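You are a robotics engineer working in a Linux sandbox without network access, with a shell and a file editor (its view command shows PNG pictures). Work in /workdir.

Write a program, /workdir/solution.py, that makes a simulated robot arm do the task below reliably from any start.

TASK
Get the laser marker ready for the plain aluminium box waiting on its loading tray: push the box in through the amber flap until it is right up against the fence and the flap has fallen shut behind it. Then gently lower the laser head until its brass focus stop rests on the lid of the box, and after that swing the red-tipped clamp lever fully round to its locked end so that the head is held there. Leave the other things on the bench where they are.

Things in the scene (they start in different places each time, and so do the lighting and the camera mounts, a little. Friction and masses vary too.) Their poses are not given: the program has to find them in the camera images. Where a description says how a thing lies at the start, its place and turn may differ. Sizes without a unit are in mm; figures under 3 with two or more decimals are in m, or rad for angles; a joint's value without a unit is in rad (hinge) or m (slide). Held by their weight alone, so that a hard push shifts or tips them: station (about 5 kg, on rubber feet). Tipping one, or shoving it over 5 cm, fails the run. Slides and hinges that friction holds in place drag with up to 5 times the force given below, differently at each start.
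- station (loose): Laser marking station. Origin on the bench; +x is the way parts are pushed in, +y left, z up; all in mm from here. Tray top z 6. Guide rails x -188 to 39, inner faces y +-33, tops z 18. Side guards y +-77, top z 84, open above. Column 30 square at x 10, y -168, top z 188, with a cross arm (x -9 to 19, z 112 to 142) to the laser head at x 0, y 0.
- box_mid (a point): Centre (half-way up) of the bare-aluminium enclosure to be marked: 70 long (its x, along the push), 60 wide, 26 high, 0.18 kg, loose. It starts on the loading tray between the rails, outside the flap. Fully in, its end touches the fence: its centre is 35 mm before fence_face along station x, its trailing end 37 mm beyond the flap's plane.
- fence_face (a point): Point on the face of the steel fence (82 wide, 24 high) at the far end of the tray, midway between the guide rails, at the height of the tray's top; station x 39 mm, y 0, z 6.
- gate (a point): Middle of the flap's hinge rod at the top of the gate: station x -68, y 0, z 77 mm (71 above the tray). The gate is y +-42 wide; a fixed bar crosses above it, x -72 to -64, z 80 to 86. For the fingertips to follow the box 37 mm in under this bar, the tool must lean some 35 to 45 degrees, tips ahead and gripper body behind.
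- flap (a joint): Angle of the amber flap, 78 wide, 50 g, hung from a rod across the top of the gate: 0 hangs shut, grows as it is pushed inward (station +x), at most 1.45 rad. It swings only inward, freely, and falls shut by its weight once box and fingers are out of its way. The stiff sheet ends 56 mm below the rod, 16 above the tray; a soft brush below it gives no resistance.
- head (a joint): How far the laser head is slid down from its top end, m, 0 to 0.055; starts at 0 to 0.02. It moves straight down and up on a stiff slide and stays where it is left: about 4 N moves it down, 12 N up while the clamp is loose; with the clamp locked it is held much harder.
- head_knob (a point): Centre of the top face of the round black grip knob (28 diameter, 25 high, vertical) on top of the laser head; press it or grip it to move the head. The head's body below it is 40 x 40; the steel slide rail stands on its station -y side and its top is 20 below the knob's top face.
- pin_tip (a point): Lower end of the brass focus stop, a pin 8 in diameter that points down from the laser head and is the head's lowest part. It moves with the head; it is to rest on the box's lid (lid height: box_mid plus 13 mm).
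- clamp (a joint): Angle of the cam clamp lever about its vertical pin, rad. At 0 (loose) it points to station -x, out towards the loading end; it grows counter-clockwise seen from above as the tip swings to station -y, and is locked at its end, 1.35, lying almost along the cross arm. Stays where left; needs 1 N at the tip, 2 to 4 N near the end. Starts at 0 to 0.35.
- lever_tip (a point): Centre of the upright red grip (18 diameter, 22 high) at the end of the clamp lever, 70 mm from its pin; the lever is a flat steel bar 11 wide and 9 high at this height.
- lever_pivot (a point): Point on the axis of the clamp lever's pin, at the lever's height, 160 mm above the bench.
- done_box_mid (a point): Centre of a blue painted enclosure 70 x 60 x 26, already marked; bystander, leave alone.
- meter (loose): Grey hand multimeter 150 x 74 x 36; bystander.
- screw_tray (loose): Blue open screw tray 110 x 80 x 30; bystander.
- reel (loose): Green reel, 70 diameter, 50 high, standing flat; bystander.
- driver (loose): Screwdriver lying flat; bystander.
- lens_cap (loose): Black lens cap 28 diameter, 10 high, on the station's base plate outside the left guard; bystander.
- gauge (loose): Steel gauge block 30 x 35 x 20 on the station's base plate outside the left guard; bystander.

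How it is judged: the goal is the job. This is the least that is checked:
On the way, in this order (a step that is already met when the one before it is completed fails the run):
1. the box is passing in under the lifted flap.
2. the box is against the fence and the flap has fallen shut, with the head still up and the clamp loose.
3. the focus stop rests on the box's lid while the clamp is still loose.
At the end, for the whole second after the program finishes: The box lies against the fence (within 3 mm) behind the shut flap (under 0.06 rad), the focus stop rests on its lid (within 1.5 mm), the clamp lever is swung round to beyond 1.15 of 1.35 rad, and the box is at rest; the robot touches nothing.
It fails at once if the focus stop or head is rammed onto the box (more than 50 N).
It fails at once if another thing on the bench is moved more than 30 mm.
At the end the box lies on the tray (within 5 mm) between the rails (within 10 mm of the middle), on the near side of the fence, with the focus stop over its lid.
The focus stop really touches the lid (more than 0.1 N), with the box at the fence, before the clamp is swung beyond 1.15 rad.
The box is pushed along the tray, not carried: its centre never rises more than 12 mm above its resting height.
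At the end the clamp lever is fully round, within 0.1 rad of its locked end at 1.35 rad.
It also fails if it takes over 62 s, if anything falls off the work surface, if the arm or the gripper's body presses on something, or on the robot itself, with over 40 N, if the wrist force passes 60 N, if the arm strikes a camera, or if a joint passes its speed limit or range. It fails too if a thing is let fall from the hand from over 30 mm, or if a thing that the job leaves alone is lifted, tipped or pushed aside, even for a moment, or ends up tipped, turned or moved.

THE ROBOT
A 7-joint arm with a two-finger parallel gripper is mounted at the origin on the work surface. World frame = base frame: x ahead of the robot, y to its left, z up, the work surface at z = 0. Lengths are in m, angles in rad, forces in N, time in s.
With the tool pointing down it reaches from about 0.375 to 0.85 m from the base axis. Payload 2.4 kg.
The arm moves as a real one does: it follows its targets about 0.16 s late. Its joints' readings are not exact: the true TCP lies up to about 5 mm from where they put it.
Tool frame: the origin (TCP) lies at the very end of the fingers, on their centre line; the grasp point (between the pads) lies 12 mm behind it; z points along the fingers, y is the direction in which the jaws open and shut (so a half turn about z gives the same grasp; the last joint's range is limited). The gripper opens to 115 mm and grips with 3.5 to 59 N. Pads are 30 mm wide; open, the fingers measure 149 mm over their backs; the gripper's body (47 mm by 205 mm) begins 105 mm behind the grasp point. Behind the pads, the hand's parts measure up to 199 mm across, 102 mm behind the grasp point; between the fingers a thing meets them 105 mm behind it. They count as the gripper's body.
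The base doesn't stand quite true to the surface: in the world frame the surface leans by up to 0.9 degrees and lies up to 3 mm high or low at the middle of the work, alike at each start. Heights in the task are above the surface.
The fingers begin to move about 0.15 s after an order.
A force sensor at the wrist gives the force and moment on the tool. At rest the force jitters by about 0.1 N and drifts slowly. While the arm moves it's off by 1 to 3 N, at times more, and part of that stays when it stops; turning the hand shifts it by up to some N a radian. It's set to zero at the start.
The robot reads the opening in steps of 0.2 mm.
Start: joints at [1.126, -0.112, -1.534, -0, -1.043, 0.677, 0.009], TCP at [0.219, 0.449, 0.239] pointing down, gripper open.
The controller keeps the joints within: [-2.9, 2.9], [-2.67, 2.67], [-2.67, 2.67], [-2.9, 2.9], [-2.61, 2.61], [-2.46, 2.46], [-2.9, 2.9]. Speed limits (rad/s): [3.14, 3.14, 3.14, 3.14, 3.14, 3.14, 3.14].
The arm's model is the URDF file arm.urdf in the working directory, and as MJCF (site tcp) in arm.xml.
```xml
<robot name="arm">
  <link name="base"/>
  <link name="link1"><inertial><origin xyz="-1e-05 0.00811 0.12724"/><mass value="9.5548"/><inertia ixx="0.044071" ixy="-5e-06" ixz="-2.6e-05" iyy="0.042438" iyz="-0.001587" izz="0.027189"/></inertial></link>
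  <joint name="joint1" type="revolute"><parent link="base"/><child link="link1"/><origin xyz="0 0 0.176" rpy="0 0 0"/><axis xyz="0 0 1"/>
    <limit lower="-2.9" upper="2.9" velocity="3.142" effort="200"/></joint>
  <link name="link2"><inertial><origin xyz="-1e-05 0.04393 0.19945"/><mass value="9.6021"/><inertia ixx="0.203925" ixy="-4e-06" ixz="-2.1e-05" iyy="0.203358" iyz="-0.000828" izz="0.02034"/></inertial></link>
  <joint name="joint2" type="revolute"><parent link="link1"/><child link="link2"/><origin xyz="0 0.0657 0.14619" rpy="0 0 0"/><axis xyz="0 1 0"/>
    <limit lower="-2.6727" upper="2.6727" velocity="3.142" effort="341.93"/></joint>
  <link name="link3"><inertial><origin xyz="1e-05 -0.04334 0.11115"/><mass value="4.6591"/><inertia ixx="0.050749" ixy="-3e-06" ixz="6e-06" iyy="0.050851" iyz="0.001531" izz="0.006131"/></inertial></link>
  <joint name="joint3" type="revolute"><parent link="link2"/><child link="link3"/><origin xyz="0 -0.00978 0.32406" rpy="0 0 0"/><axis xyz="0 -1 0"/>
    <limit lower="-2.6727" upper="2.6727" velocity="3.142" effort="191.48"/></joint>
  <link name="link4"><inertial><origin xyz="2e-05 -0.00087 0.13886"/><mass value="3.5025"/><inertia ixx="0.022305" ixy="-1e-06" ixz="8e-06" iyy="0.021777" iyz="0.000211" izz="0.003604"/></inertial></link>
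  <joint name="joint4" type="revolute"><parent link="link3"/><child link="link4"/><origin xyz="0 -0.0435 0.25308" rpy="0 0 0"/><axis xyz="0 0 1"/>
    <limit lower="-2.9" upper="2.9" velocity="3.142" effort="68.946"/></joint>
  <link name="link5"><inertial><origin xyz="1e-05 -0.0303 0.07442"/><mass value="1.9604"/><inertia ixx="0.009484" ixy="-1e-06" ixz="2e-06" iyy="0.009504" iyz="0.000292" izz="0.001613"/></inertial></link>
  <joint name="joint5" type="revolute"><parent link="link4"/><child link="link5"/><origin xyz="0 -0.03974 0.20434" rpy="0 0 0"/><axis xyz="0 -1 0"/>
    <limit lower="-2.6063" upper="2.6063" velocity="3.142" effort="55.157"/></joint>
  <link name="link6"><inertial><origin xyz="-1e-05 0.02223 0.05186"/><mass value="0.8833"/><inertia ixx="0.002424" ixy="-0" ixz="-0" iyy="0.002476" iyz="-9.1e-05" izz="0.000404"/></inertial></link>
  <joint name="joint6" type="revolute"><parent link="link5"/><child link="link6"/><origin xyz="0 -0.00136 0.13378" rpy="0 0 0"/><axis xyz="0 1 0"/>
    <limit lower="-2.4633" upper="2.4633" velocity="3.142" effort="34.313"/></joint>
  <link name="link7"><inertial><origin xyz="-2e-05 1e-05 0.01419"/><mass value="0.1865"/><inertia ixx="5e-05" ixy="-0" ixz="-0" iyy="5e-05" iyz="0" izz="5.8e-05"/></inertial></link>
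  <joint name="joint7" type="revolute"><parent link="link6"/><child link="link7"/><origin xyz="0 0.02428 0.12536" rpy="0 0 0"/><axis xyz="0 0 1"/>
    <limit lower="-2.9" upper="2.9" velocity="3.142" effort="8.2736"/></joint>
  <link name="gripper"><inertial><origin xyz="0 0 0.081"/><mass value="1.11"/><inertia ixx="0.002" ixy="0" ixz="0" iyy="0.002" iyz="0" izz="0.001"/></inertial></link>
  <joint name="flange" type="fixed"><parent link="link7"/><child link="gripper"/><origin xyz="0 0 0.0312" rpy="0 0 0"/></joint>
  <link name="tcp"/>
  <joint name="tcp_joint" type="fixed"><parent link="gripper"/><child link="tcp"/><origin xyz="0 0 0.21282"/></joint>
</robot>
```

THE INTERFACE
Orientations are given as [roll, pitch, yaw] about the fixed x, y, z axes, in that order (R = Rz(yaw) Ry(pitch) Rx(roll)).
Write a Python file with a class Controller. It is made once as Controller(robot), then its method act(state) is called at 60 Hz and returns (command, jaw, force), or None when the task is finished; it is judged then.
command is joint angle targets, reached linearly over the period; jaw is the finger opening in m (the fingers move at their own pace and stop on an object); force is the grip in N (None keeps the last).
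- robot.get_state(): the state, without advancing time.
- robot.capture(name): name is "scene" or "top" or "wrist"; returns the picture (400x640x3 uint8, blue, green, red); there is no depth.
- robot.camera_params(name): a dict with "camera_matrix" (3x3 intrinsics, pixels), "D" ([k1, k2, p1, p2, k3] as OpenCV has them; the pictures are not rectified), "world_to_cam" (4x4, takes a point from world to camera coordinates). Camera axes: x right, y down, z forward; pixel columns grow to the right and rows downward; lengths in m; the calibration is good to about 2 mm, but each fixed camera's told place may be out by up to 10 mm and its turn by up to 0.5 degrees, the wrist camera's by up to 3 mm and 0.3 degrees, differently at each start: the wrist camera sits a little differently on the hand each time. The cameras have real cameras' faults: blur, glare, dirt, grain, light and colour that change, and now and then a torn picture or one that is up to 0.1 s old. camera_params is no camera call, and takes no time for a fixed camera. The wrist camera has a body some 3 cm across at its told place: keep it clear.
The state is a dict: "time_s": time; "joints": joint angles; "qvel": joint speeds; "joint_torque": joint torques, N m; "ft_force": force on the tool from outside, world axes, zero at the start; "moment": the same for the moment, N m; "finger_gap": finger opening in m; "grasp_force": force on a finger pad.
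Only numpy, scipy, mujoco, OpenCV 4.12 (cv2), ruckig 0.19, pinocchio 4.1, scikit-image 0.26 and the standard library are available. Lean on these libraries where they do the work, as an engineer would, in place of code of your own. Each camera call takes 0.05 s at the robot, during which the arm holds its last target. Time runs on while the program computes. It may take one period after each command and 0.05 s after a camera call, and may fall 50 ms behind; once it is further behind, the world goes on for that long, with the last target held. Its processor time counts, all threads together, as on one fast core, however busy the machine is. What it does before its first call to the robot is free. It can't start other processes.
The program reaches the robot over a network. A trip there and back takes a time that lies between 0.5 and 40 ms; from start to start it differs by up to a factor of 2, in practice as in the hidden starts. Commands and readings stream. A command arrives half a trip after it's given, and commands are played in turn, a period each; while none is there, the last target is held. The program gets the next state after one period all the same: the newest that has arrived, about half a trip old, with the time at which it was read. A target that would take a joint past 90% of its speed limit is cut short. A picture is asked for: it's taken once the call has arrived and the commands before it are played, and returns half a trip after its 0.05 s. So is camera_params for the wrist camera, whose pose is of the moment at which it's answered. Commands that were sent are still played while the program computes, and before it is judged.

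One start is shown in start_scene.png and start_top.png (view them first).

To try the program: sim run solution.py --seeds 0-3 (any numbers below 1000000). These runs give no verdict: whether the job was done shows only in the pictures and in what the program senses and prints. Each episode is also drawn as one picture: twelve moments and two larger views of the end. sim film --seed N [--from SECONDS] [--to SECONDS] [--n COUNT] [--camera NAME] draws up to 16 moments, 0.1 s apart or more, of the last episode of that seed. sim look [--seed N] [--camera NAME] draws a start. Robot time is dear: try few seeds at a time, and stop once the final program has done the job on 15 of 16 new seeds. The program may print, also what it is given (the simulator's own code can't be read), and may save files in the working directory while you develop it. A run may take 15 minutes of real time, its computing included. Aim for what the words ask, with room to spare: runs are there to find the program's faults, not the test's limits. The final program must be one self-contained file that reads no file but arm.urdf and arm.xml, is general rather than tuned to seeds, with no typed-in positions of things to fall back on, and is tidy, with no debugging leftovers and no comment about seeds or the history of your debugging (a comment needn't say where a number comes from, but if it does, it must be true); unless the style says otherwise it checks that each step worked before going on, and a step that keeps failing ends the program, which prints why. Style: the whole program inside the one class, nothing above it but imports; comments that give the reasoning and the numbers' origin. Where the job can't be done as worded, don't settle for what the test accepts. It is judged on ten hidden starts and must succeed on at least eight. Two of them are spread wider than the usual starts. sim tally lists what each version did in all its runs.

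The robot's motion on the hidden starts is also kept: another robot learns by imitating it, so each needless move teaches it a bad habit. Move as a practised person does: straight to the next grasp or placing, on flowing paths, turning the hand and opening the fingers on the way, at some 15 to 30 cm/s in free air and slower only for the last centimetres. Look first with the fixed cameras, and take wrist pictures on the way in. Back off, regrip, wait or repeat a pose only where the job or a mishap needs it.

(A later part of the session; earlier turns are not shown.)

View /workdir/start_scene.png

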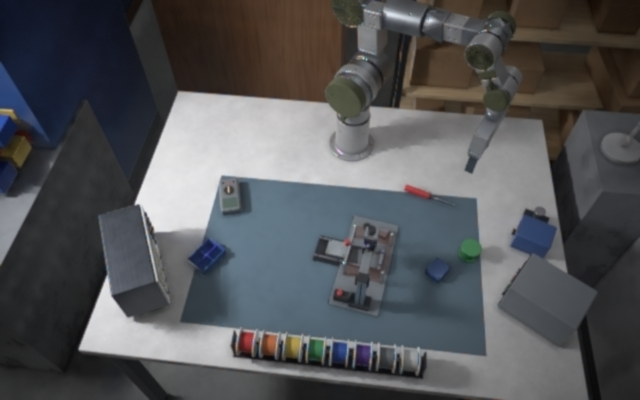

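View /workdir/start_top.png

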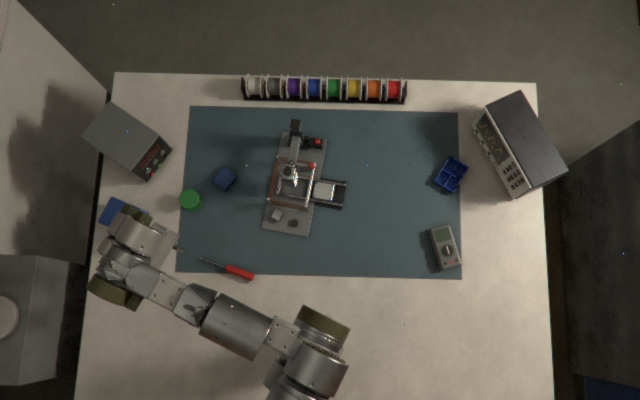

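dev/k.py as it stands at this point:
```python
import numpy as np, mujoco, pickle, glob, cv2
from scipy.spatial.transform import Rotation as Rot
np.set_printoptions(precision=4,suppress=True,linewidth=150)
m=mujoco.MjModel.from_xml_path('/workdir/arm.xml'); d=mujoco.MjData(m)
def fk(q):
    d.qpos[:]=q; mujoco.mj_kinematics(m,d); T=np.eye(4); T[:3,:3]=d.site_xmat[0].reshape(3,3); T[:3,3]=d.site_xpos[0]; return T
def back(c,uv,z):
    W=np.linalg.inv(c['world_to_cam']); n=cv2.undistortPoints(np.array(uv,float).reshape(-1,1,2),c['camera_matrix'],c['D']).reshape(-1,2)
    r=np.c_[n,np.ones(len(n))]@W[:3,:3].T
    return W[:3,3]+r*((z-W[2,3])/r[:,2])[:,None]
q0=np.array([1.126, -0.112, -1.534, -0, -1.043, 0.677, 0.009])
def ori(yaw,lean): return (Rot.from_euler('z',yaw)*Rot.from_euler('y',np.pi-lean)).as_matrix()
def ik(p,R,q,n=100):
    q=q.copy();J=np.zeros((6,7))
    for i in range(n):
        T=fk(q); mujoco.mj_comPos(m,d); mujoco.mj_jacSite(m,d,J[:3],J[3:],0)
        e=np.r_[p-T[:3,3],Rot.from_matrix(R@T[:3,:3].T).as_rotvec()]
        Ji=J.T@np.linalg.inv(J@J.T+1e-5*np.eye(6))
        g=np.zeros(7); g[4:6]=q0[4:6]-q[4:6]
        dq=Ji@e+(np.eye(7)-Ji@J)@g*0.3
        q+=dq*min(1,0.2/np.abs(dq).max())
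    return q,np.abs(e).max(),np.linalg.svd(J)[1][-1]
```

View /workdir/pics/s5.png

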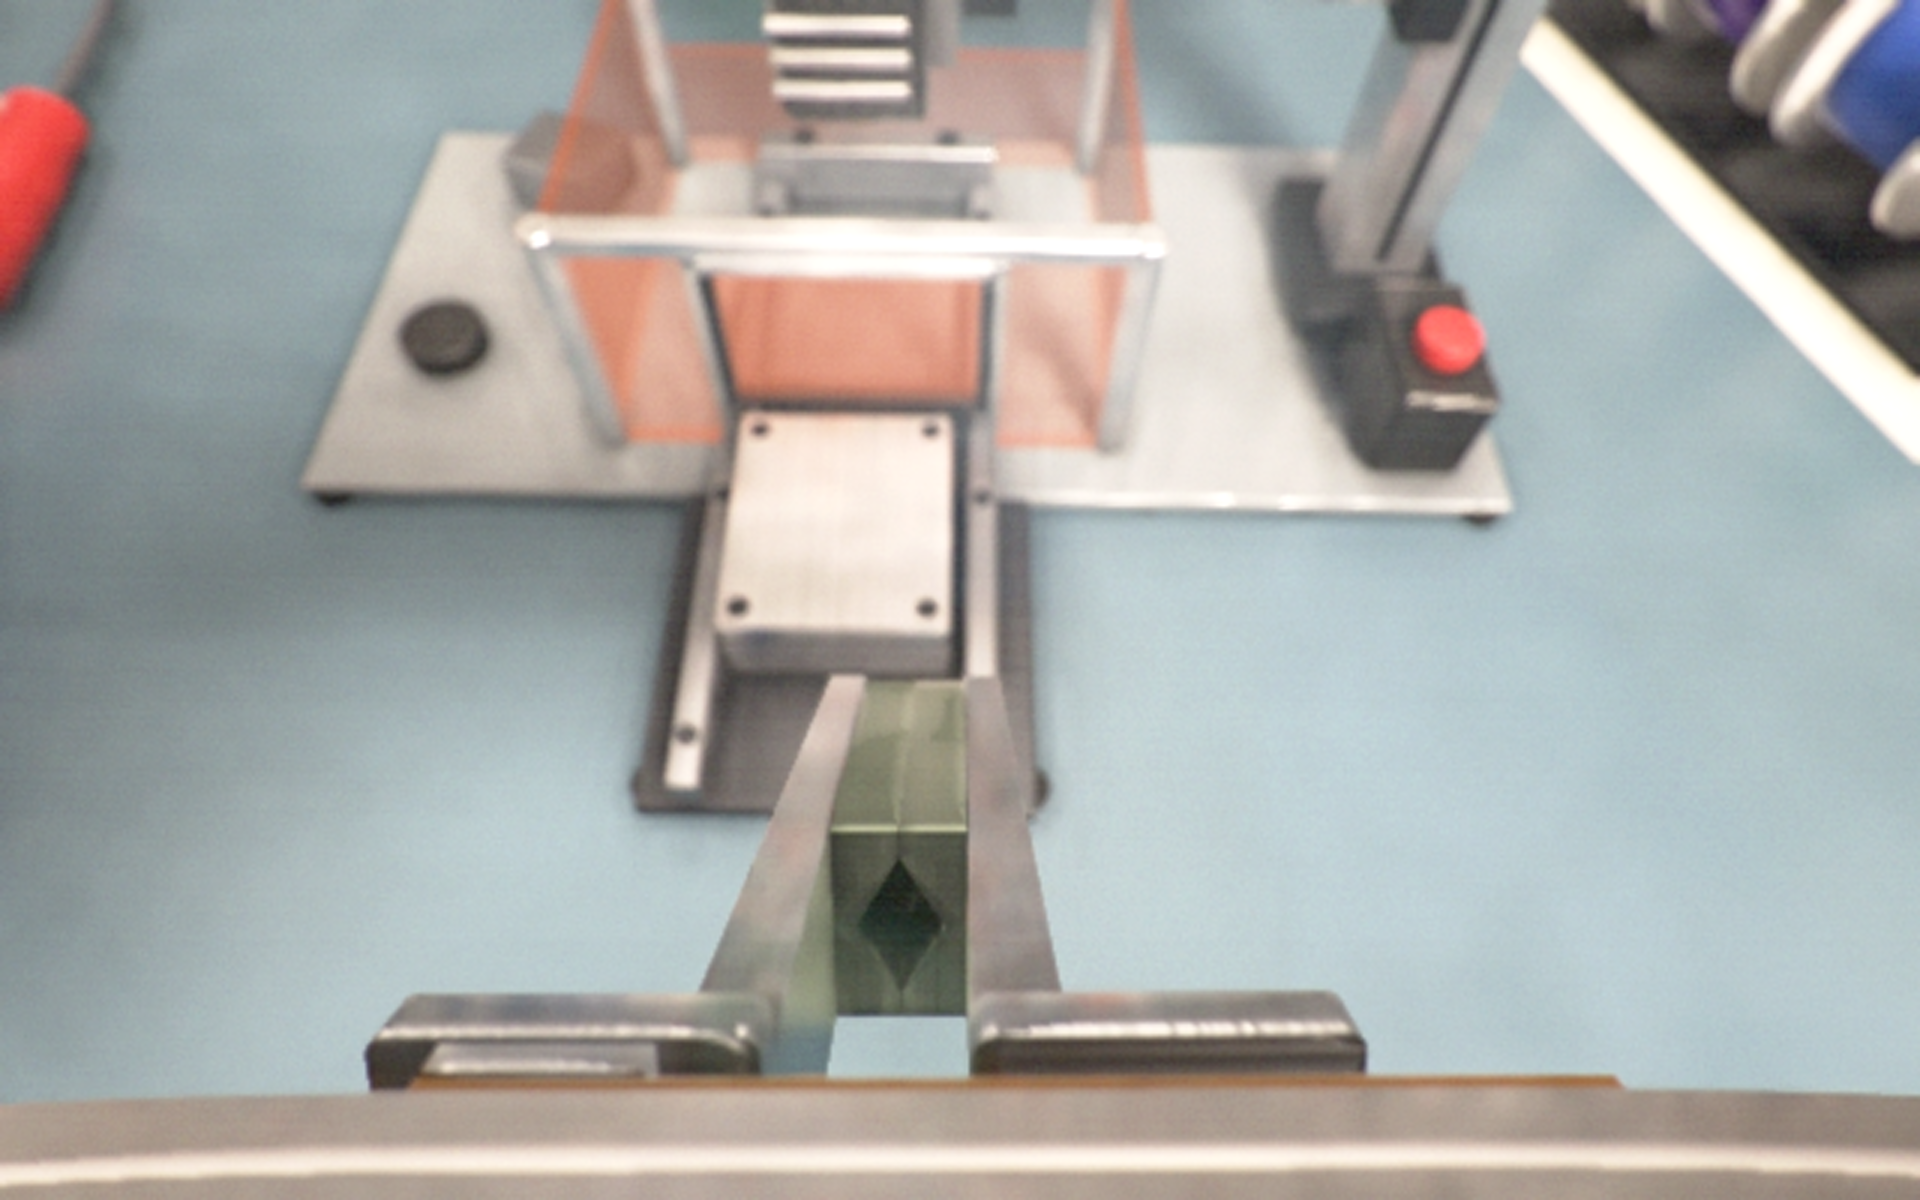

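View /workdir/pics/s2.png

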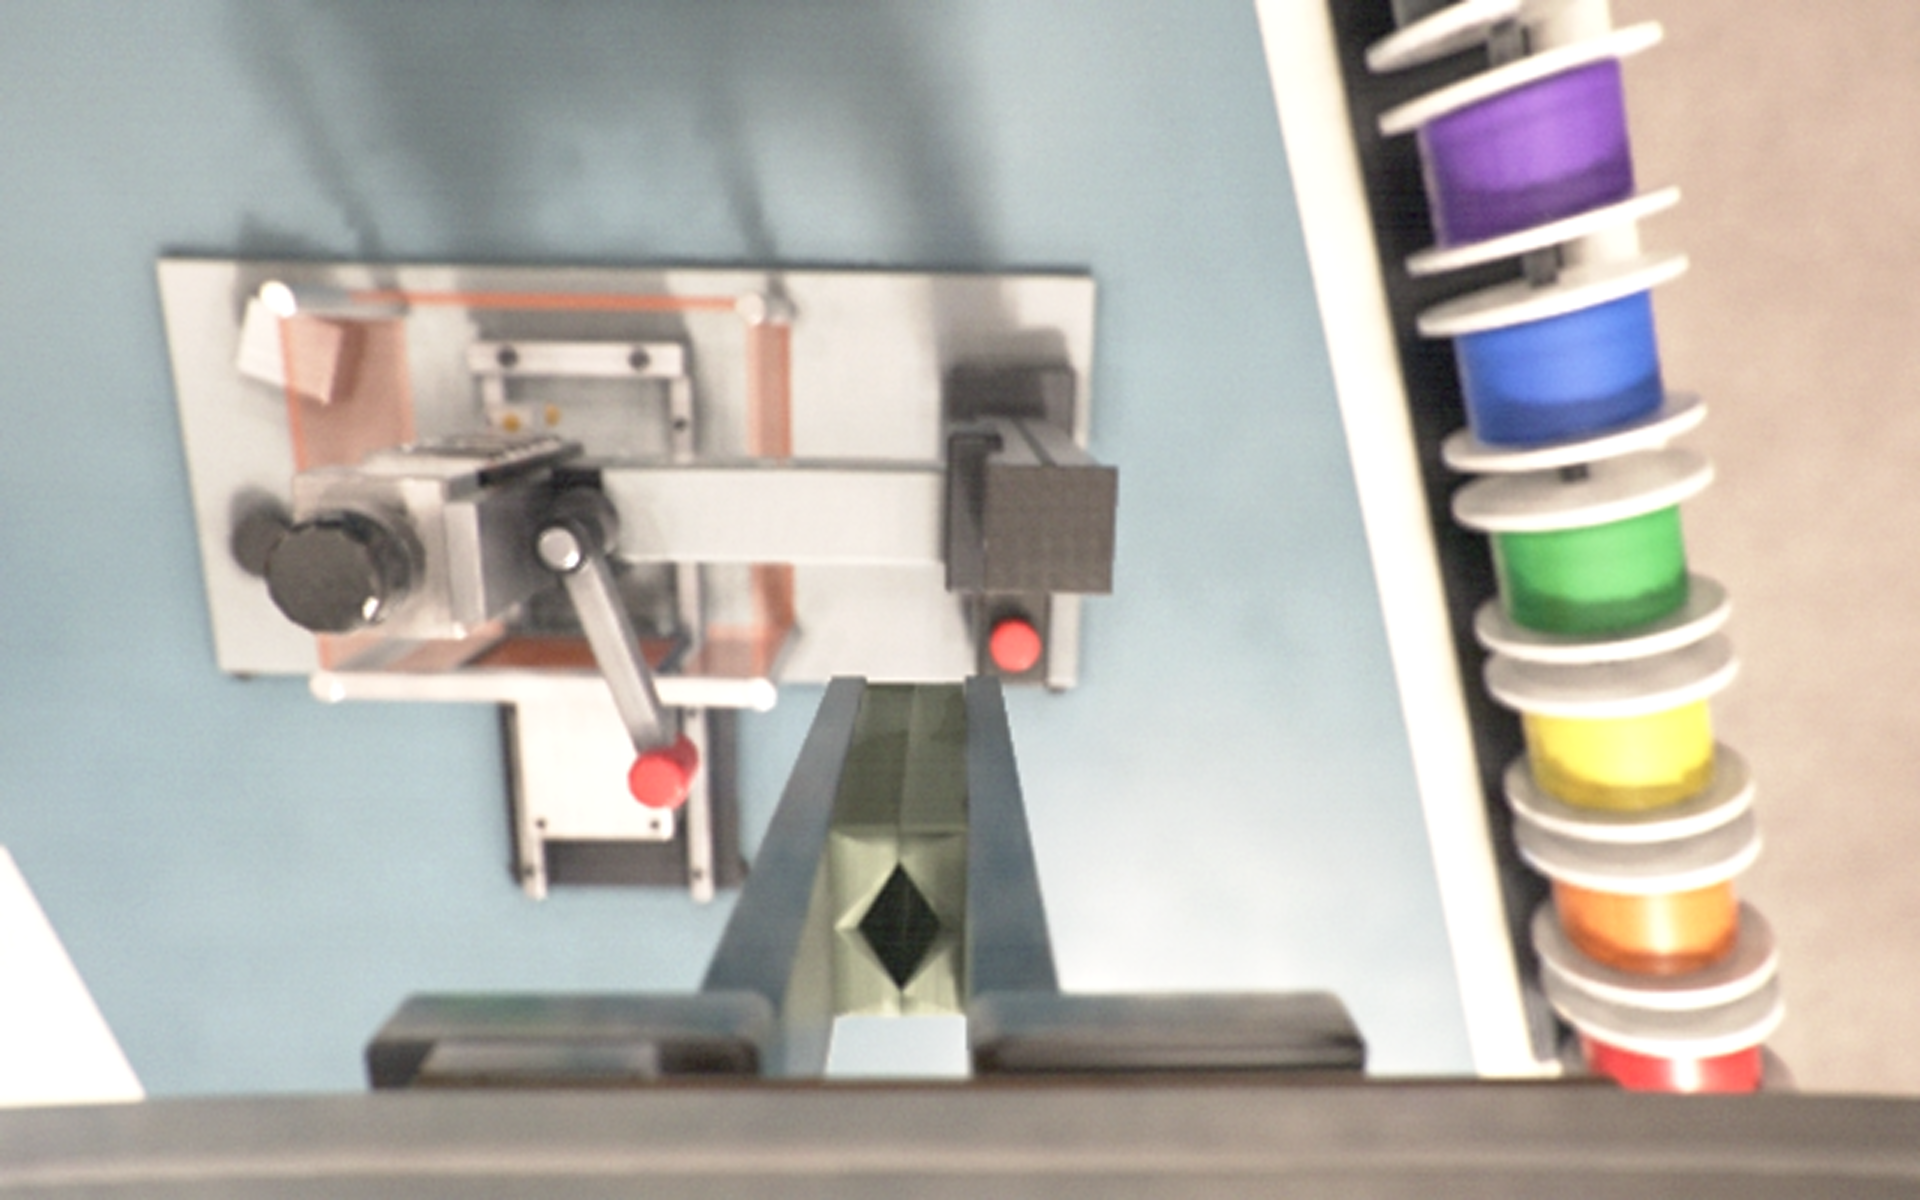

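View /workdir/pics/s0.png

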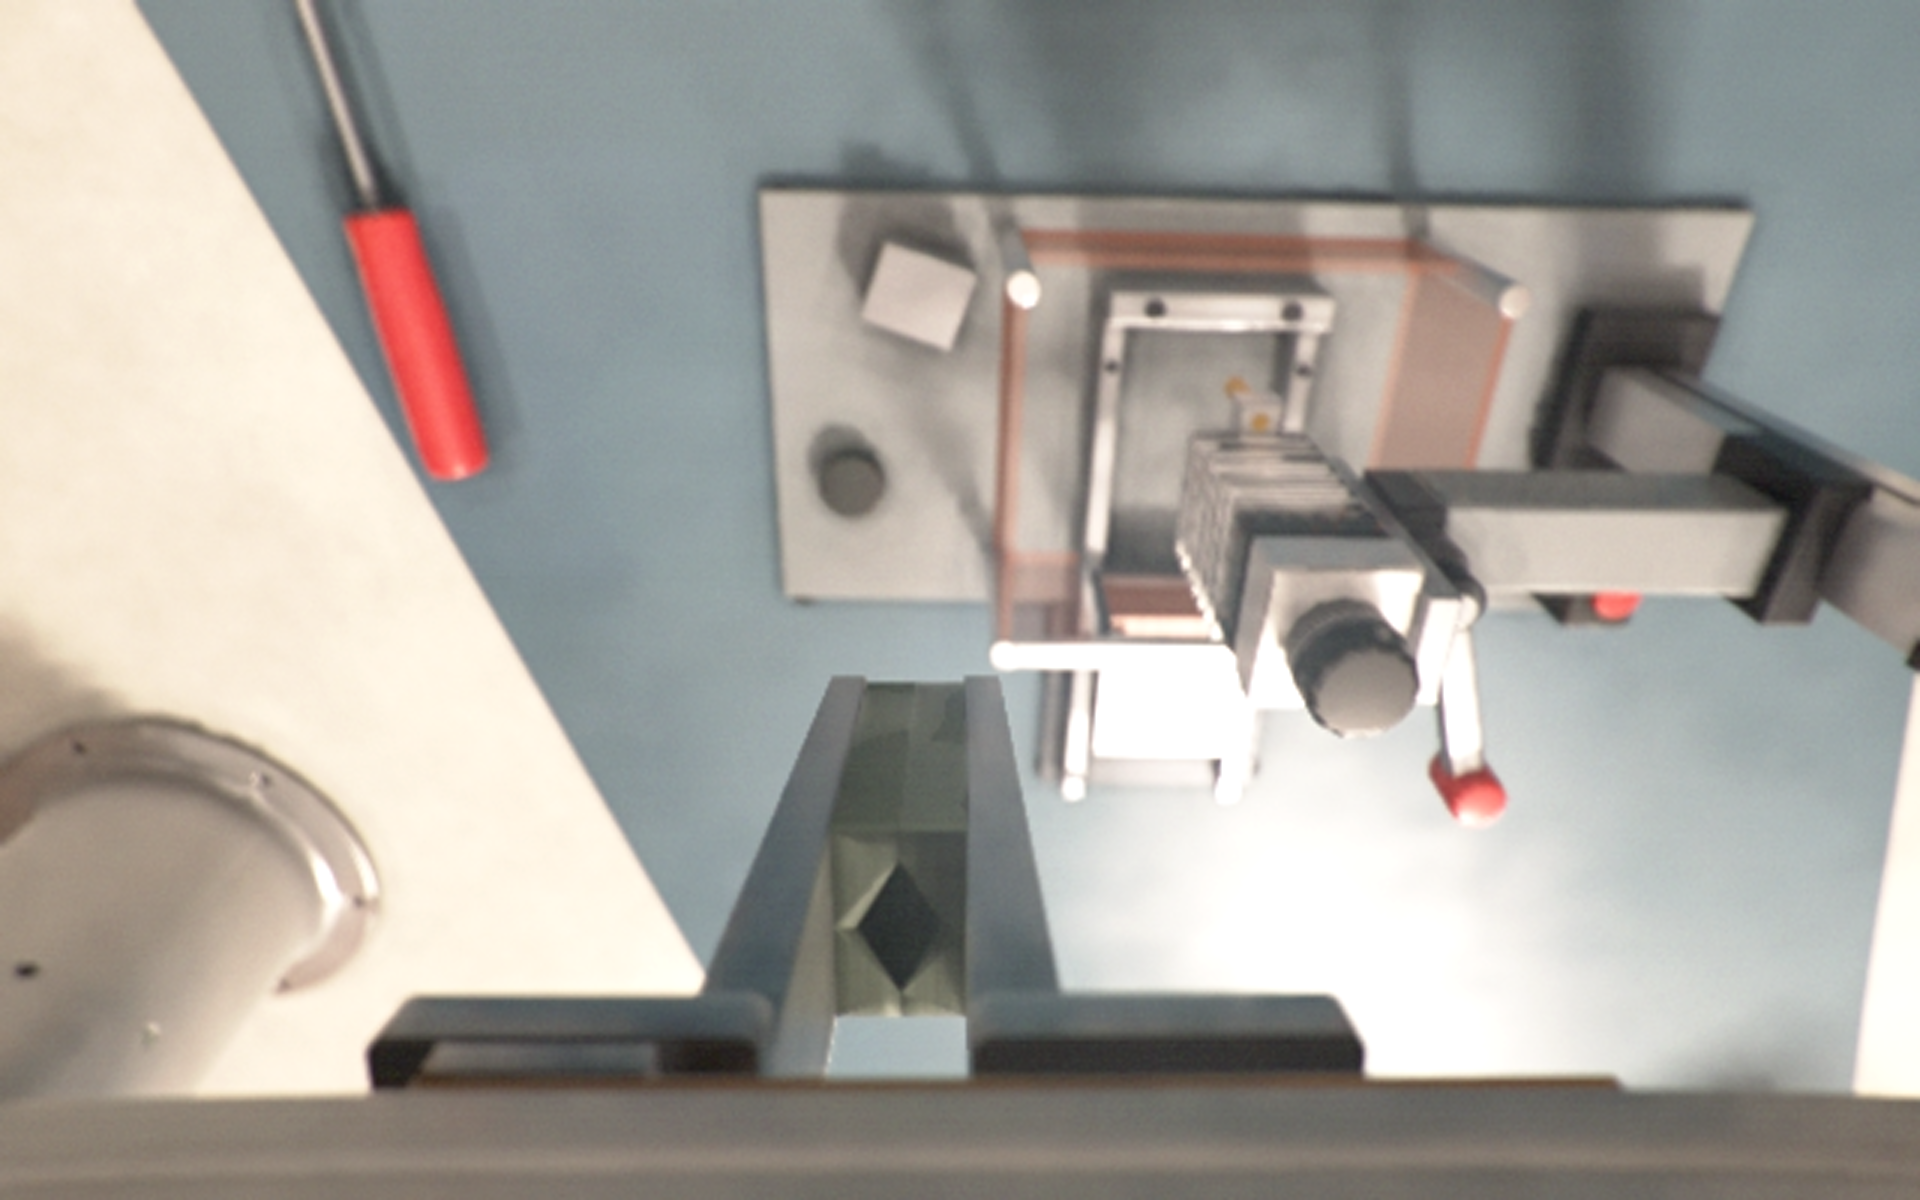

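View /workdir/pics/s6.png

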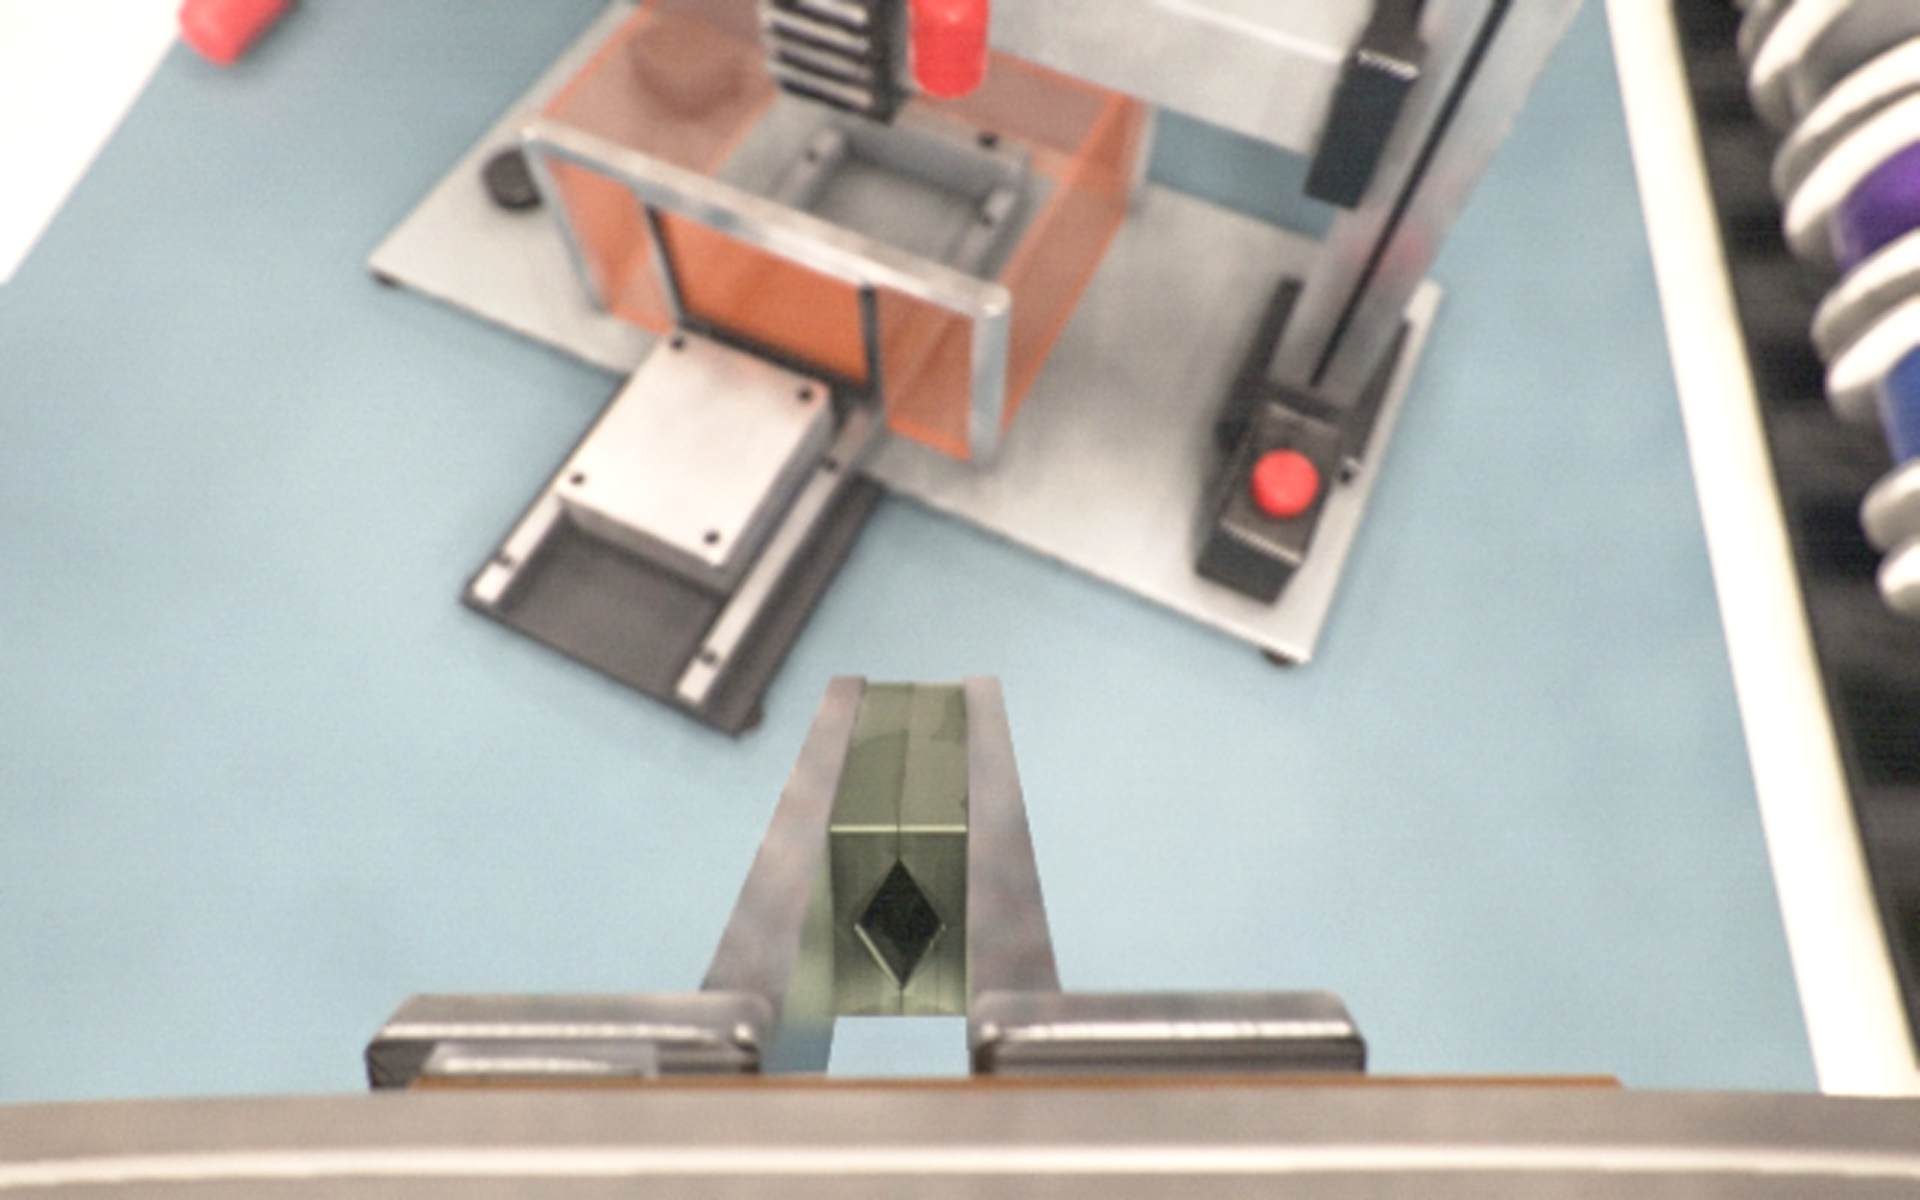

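```bash
cd /workdir/dev; cat > ba.py <<'E'
from k import *
from scipy.optimize import least_squares
o=pickle.load(open('../data/survey0.pkl','rb'))
P=dict(A={0:(762,190),1:(475,311),2:(159,260),3:(451,102),5:(443,134)},B={0:(1752,212),1:(1394,330),2:(1094,279)},
C={0:(784,596),1:(505,713),2:(219,671),3:(456,543),5:(303,486),6:(368,264)},D={2:(1076,686),3:(1388,560),5:(1512,511),6:(1310,659)},
estop={1:(1322,693),2:(1015,645),3:(1357,478),5:(1450,336),6:(1285,481)},lever={0:(1480,799),1:(1087,846),2:(657,779),3:(1106,473)},
pivot={1:(1016,621),2:(558,548),3:(1018,190)},knob={0:(1362,685),2:(324,575),3:(835,122)},
c1={1:(1467,546),2:(988,464),3:(1530,60)},c2={1:(1597,549),2:(1117,466),3:(1675,61)},c3={1:(1580,669),2:(1112,592),3:(1665,208)},c4={1:(1455,666),2:(984,590),3:(1524,207)},
pFL={0:(1004,655),1:(672,739),2:(326,686),3:(632,483),5:(537,234)},pFR={1:(1099,746),2:(759,693),5:(1148,240),6:(992,297)},
pBL={0:(1022,287),1:(654,359),2:(277,296),3:(630,56)},pBR={0:(1513,299),1:(1118,370),2:(750,308),3:(1124,68)},
tL={5:(636,808),6:(462,600),2:(515,884)},tR={6:(738,738),2:(742,886)},rL={5:(682,786),6:(482,598),2:(535,896),0:(1072,798)},rR={6:(690,697),2:(702,898)},
bFL={3:(810,544),5:(760,429),6:(678,343)},bFR={3:(940,545),5:(931,430),6:(805,395)},bRL={3:(811,702),5:(737,606),6:(577,479),2:(541,823)},bRR={5:(927,607),6:(711,538),2:(654,825)},
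fL={0:(1155,308),1:(829,408),2:(507,357)},fR={0:(1292,311),1:(960,410),2:(639,358)},
a1={0:(1785,510),1:(1362,541),2:(945,472),3:(1398,163)},a2={0:(1752,594),1:(1355,633),2:(945,563),3:(1393,262)},
e1={5:(1410,398),6:(1222,524)},e2={5:(1496,402),6:(1298,562)},e3={5:(1378,284),6:(1268,405)},e4={5:(1462,286),6:(1342,428)},
h1={3:(759,72),1:(790,557),0:(1275,571)},h2={3:(933,74),1:(938,560),0:(1423,572)},pin={0:(1260,421),1:(884,483),2:(511,422)})
names=list(P)
def proj(X,i,dc):
    c=o[i]['c']; W=c['world_to_cam']; x=W[:3,:3]@X+W[:3,3]; x=Rot.from_rotvec(dc[:3]).apply(x)+dc[3:]
    return cv2.projectPoints(x[None],np.zeros(3),np.zeros(3),c['camera_matrix'],c['D'])[0].ravel()
def res(v):
    r=[v[:3]/.004,v[3:6]/.002,v[6:48].reshape(7,6)[:,:3].ravel()/.001,v[6:48].reshape(7,6)[:,3:].ravel()/.0004]
    for k,n in enumerate(names):
        for i,uv in P[n].items(): r.append((proj(v[48+3*k:51+3*k],i,v[:6]+v[6+6*i:12+6*i])-(np.array(uv)-1)/3)/.5)
    return np.concatenate(r)
v=np.r_[np.zeros(48),np.tile([.55,.08,.05],len(names))]
s=least_squares(res,v,x_scale=.01); print(s.x[:6],np.sqrt(np.mean(s.fun**2)))
X=dict(zip(names,s.x[48:].reshape(-1,3)))
ey=X['A']-X['B']+X['C']-X['D']; ex=X['A']+X['B']-X['C']-X['D']; ey/=np.linalg.norm(ey); ez=np.cross(ex,ey); ez/=np.linalg.norm(ez); R=np.c_[np.cross(ey,ez),ey,ez]
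O=(X['pFL']+X['pFR'])/2+R@[.068,0,0]; O-=ez*((O-(X['A']+X['B']+X['C']+X['D'])/4)@ez+.006)
print(O,Rot.from_matrix(R).as_euler('xyz',degrees=True))
for n in names: print(n,((X[n]-O)@R*1000).round(1))
T=fk(o[0]['st']['joints']); C=np.linalg.inv(T)@np.linalg.inv(o[0]['c']['world_to_cam']); print(C)
c=dict(o[0]['c']); c['world_to_cam']=np.linalg.inv(C)
print(back(c,(np.array([[833,677],[1000,677],[865,684],[966,684]])-1)/3,0))
for z in (-.03,-.04,-.05,-.06): print(back(c,(np.array([[832,828],[967,828],[835,1016],[966,1016]])-1)/3,z))
print(back(c,(np.array([[702,990],[1058,990],[410,995],[1335,992]])-1)/3,-.105))
E
python ba.py
```

```text
[-0.0066 -0.0042  0.0009 -0.0002  0.0017 -0.0003] 0.7159617518142832
[0.5397 0.0934 0.0019] [ 0.418   0.0005 71.9362]
A [ 78.9 168.1   6.3]
B [  79.  -198.9    5.7]
C [-89.  168.6   5.7]
D [ -89.1 -198.6    6.3]
estop [ -59.7 -169.1   47.8]
lever [-65.9 -62.3 168.7]
pivot [ -0.2 -39.5 169.9]
knob [  0.4   0.1 209. ]
c1 [  25.6 -151.4  186.3]
c2 [  25.6 -183.1  187.1]
c3 [  -5.8 -183.6  186.9]
c4 [  -5.9 -151.7  186.5]
pFL [-68.2  76.4  85.1]
pFR [-67.8 -76.4  86.3]
pBL [64.1 76.6 85.9]
pBR [ 63.6 -76.6  86. ]
tL [-187.8   50.2    5.6]
tR [-187.8  -52.1    4.4]
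rL [-187.    36.1   19. ]
rR [-186.3  -37.5   18.3]
bFL [-86.8  25.8  33.6]
bFR [-86.5 -22.   33.8]
bRL [-144.7   25.1   33.8]
bRR [-144.3  -22.7   34.3]
fL [45.5 24.6 32.5]
fR [ 45.7 -25.2  32.6]
a1 [  18.1 -141.3  141.9]
a2 [  -8.4 -141.2  143.4]
e1 [ -76.5 -157.1   40.1]
e2 [ -78.5 -181.    40.8]
e3 [ -31.5 -155.9   41.5]
e4 [ -33.6 -179.3   44.7]
h1 [ 19.2  18.5 186.7]
h2 [ 19.4 -18.9 186.6]
pin [26.1 -0.1 96.1]
[[ 0.0017  0.9698  0.2438 -0.0749]
 [-1.      0.0019 -0.0004 -0.0086]
 [-0.0008 -0.2438  0.9698 -0.1922]
 [ 0.      0.      0.      1.    ]]
[[-0.0117  0.015   0.    ]
 [-0.0117 -0.0161  0.    ]
 [-0.0104  0.009   0.    ]
 [-0.0103 -0.0098  0.    ]]
[[ 0.0043  0.0123 -0.03  ]
 [ 0.0043 -0.0098 -0.03  ]
 [ 0.0395  0.0129 -0.03  ]
 [ 0.0395 -0.0096 -0.03  ]]
[[-0.0006  0.011  -0.04  ]
 [-0.0006 -0.0097 -0.04  ]
 [ 0.0324  0.0116 -0.04  ]
 [ 0.0325 -0.0095 -0.04  ]]
[[-0.0055  0.0097 -0.05  ]
 [-0.0055 -0.0096 -0.05  ]
 [ 0.0254  0.0103 -0.05  ]
 [ 0.0254 -0.0095 -0.05  ]]
[[-0.0104  0.0084 -0.06  ]
 [-0.0104 -0.0095 -0.06  ]
 [ 0.0183  0.0089 -0.06  ]
 [ 0.0184 -0.0094 -0.06  ]]
[[-0.0161  0.0151 -0.105 ]
 [-0.0161 -0.0176 -0.105 ]
 [-0.0155  0.0421 -0.105 ]
 [-0.0157 -0.0431 -0.105 ]]
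```

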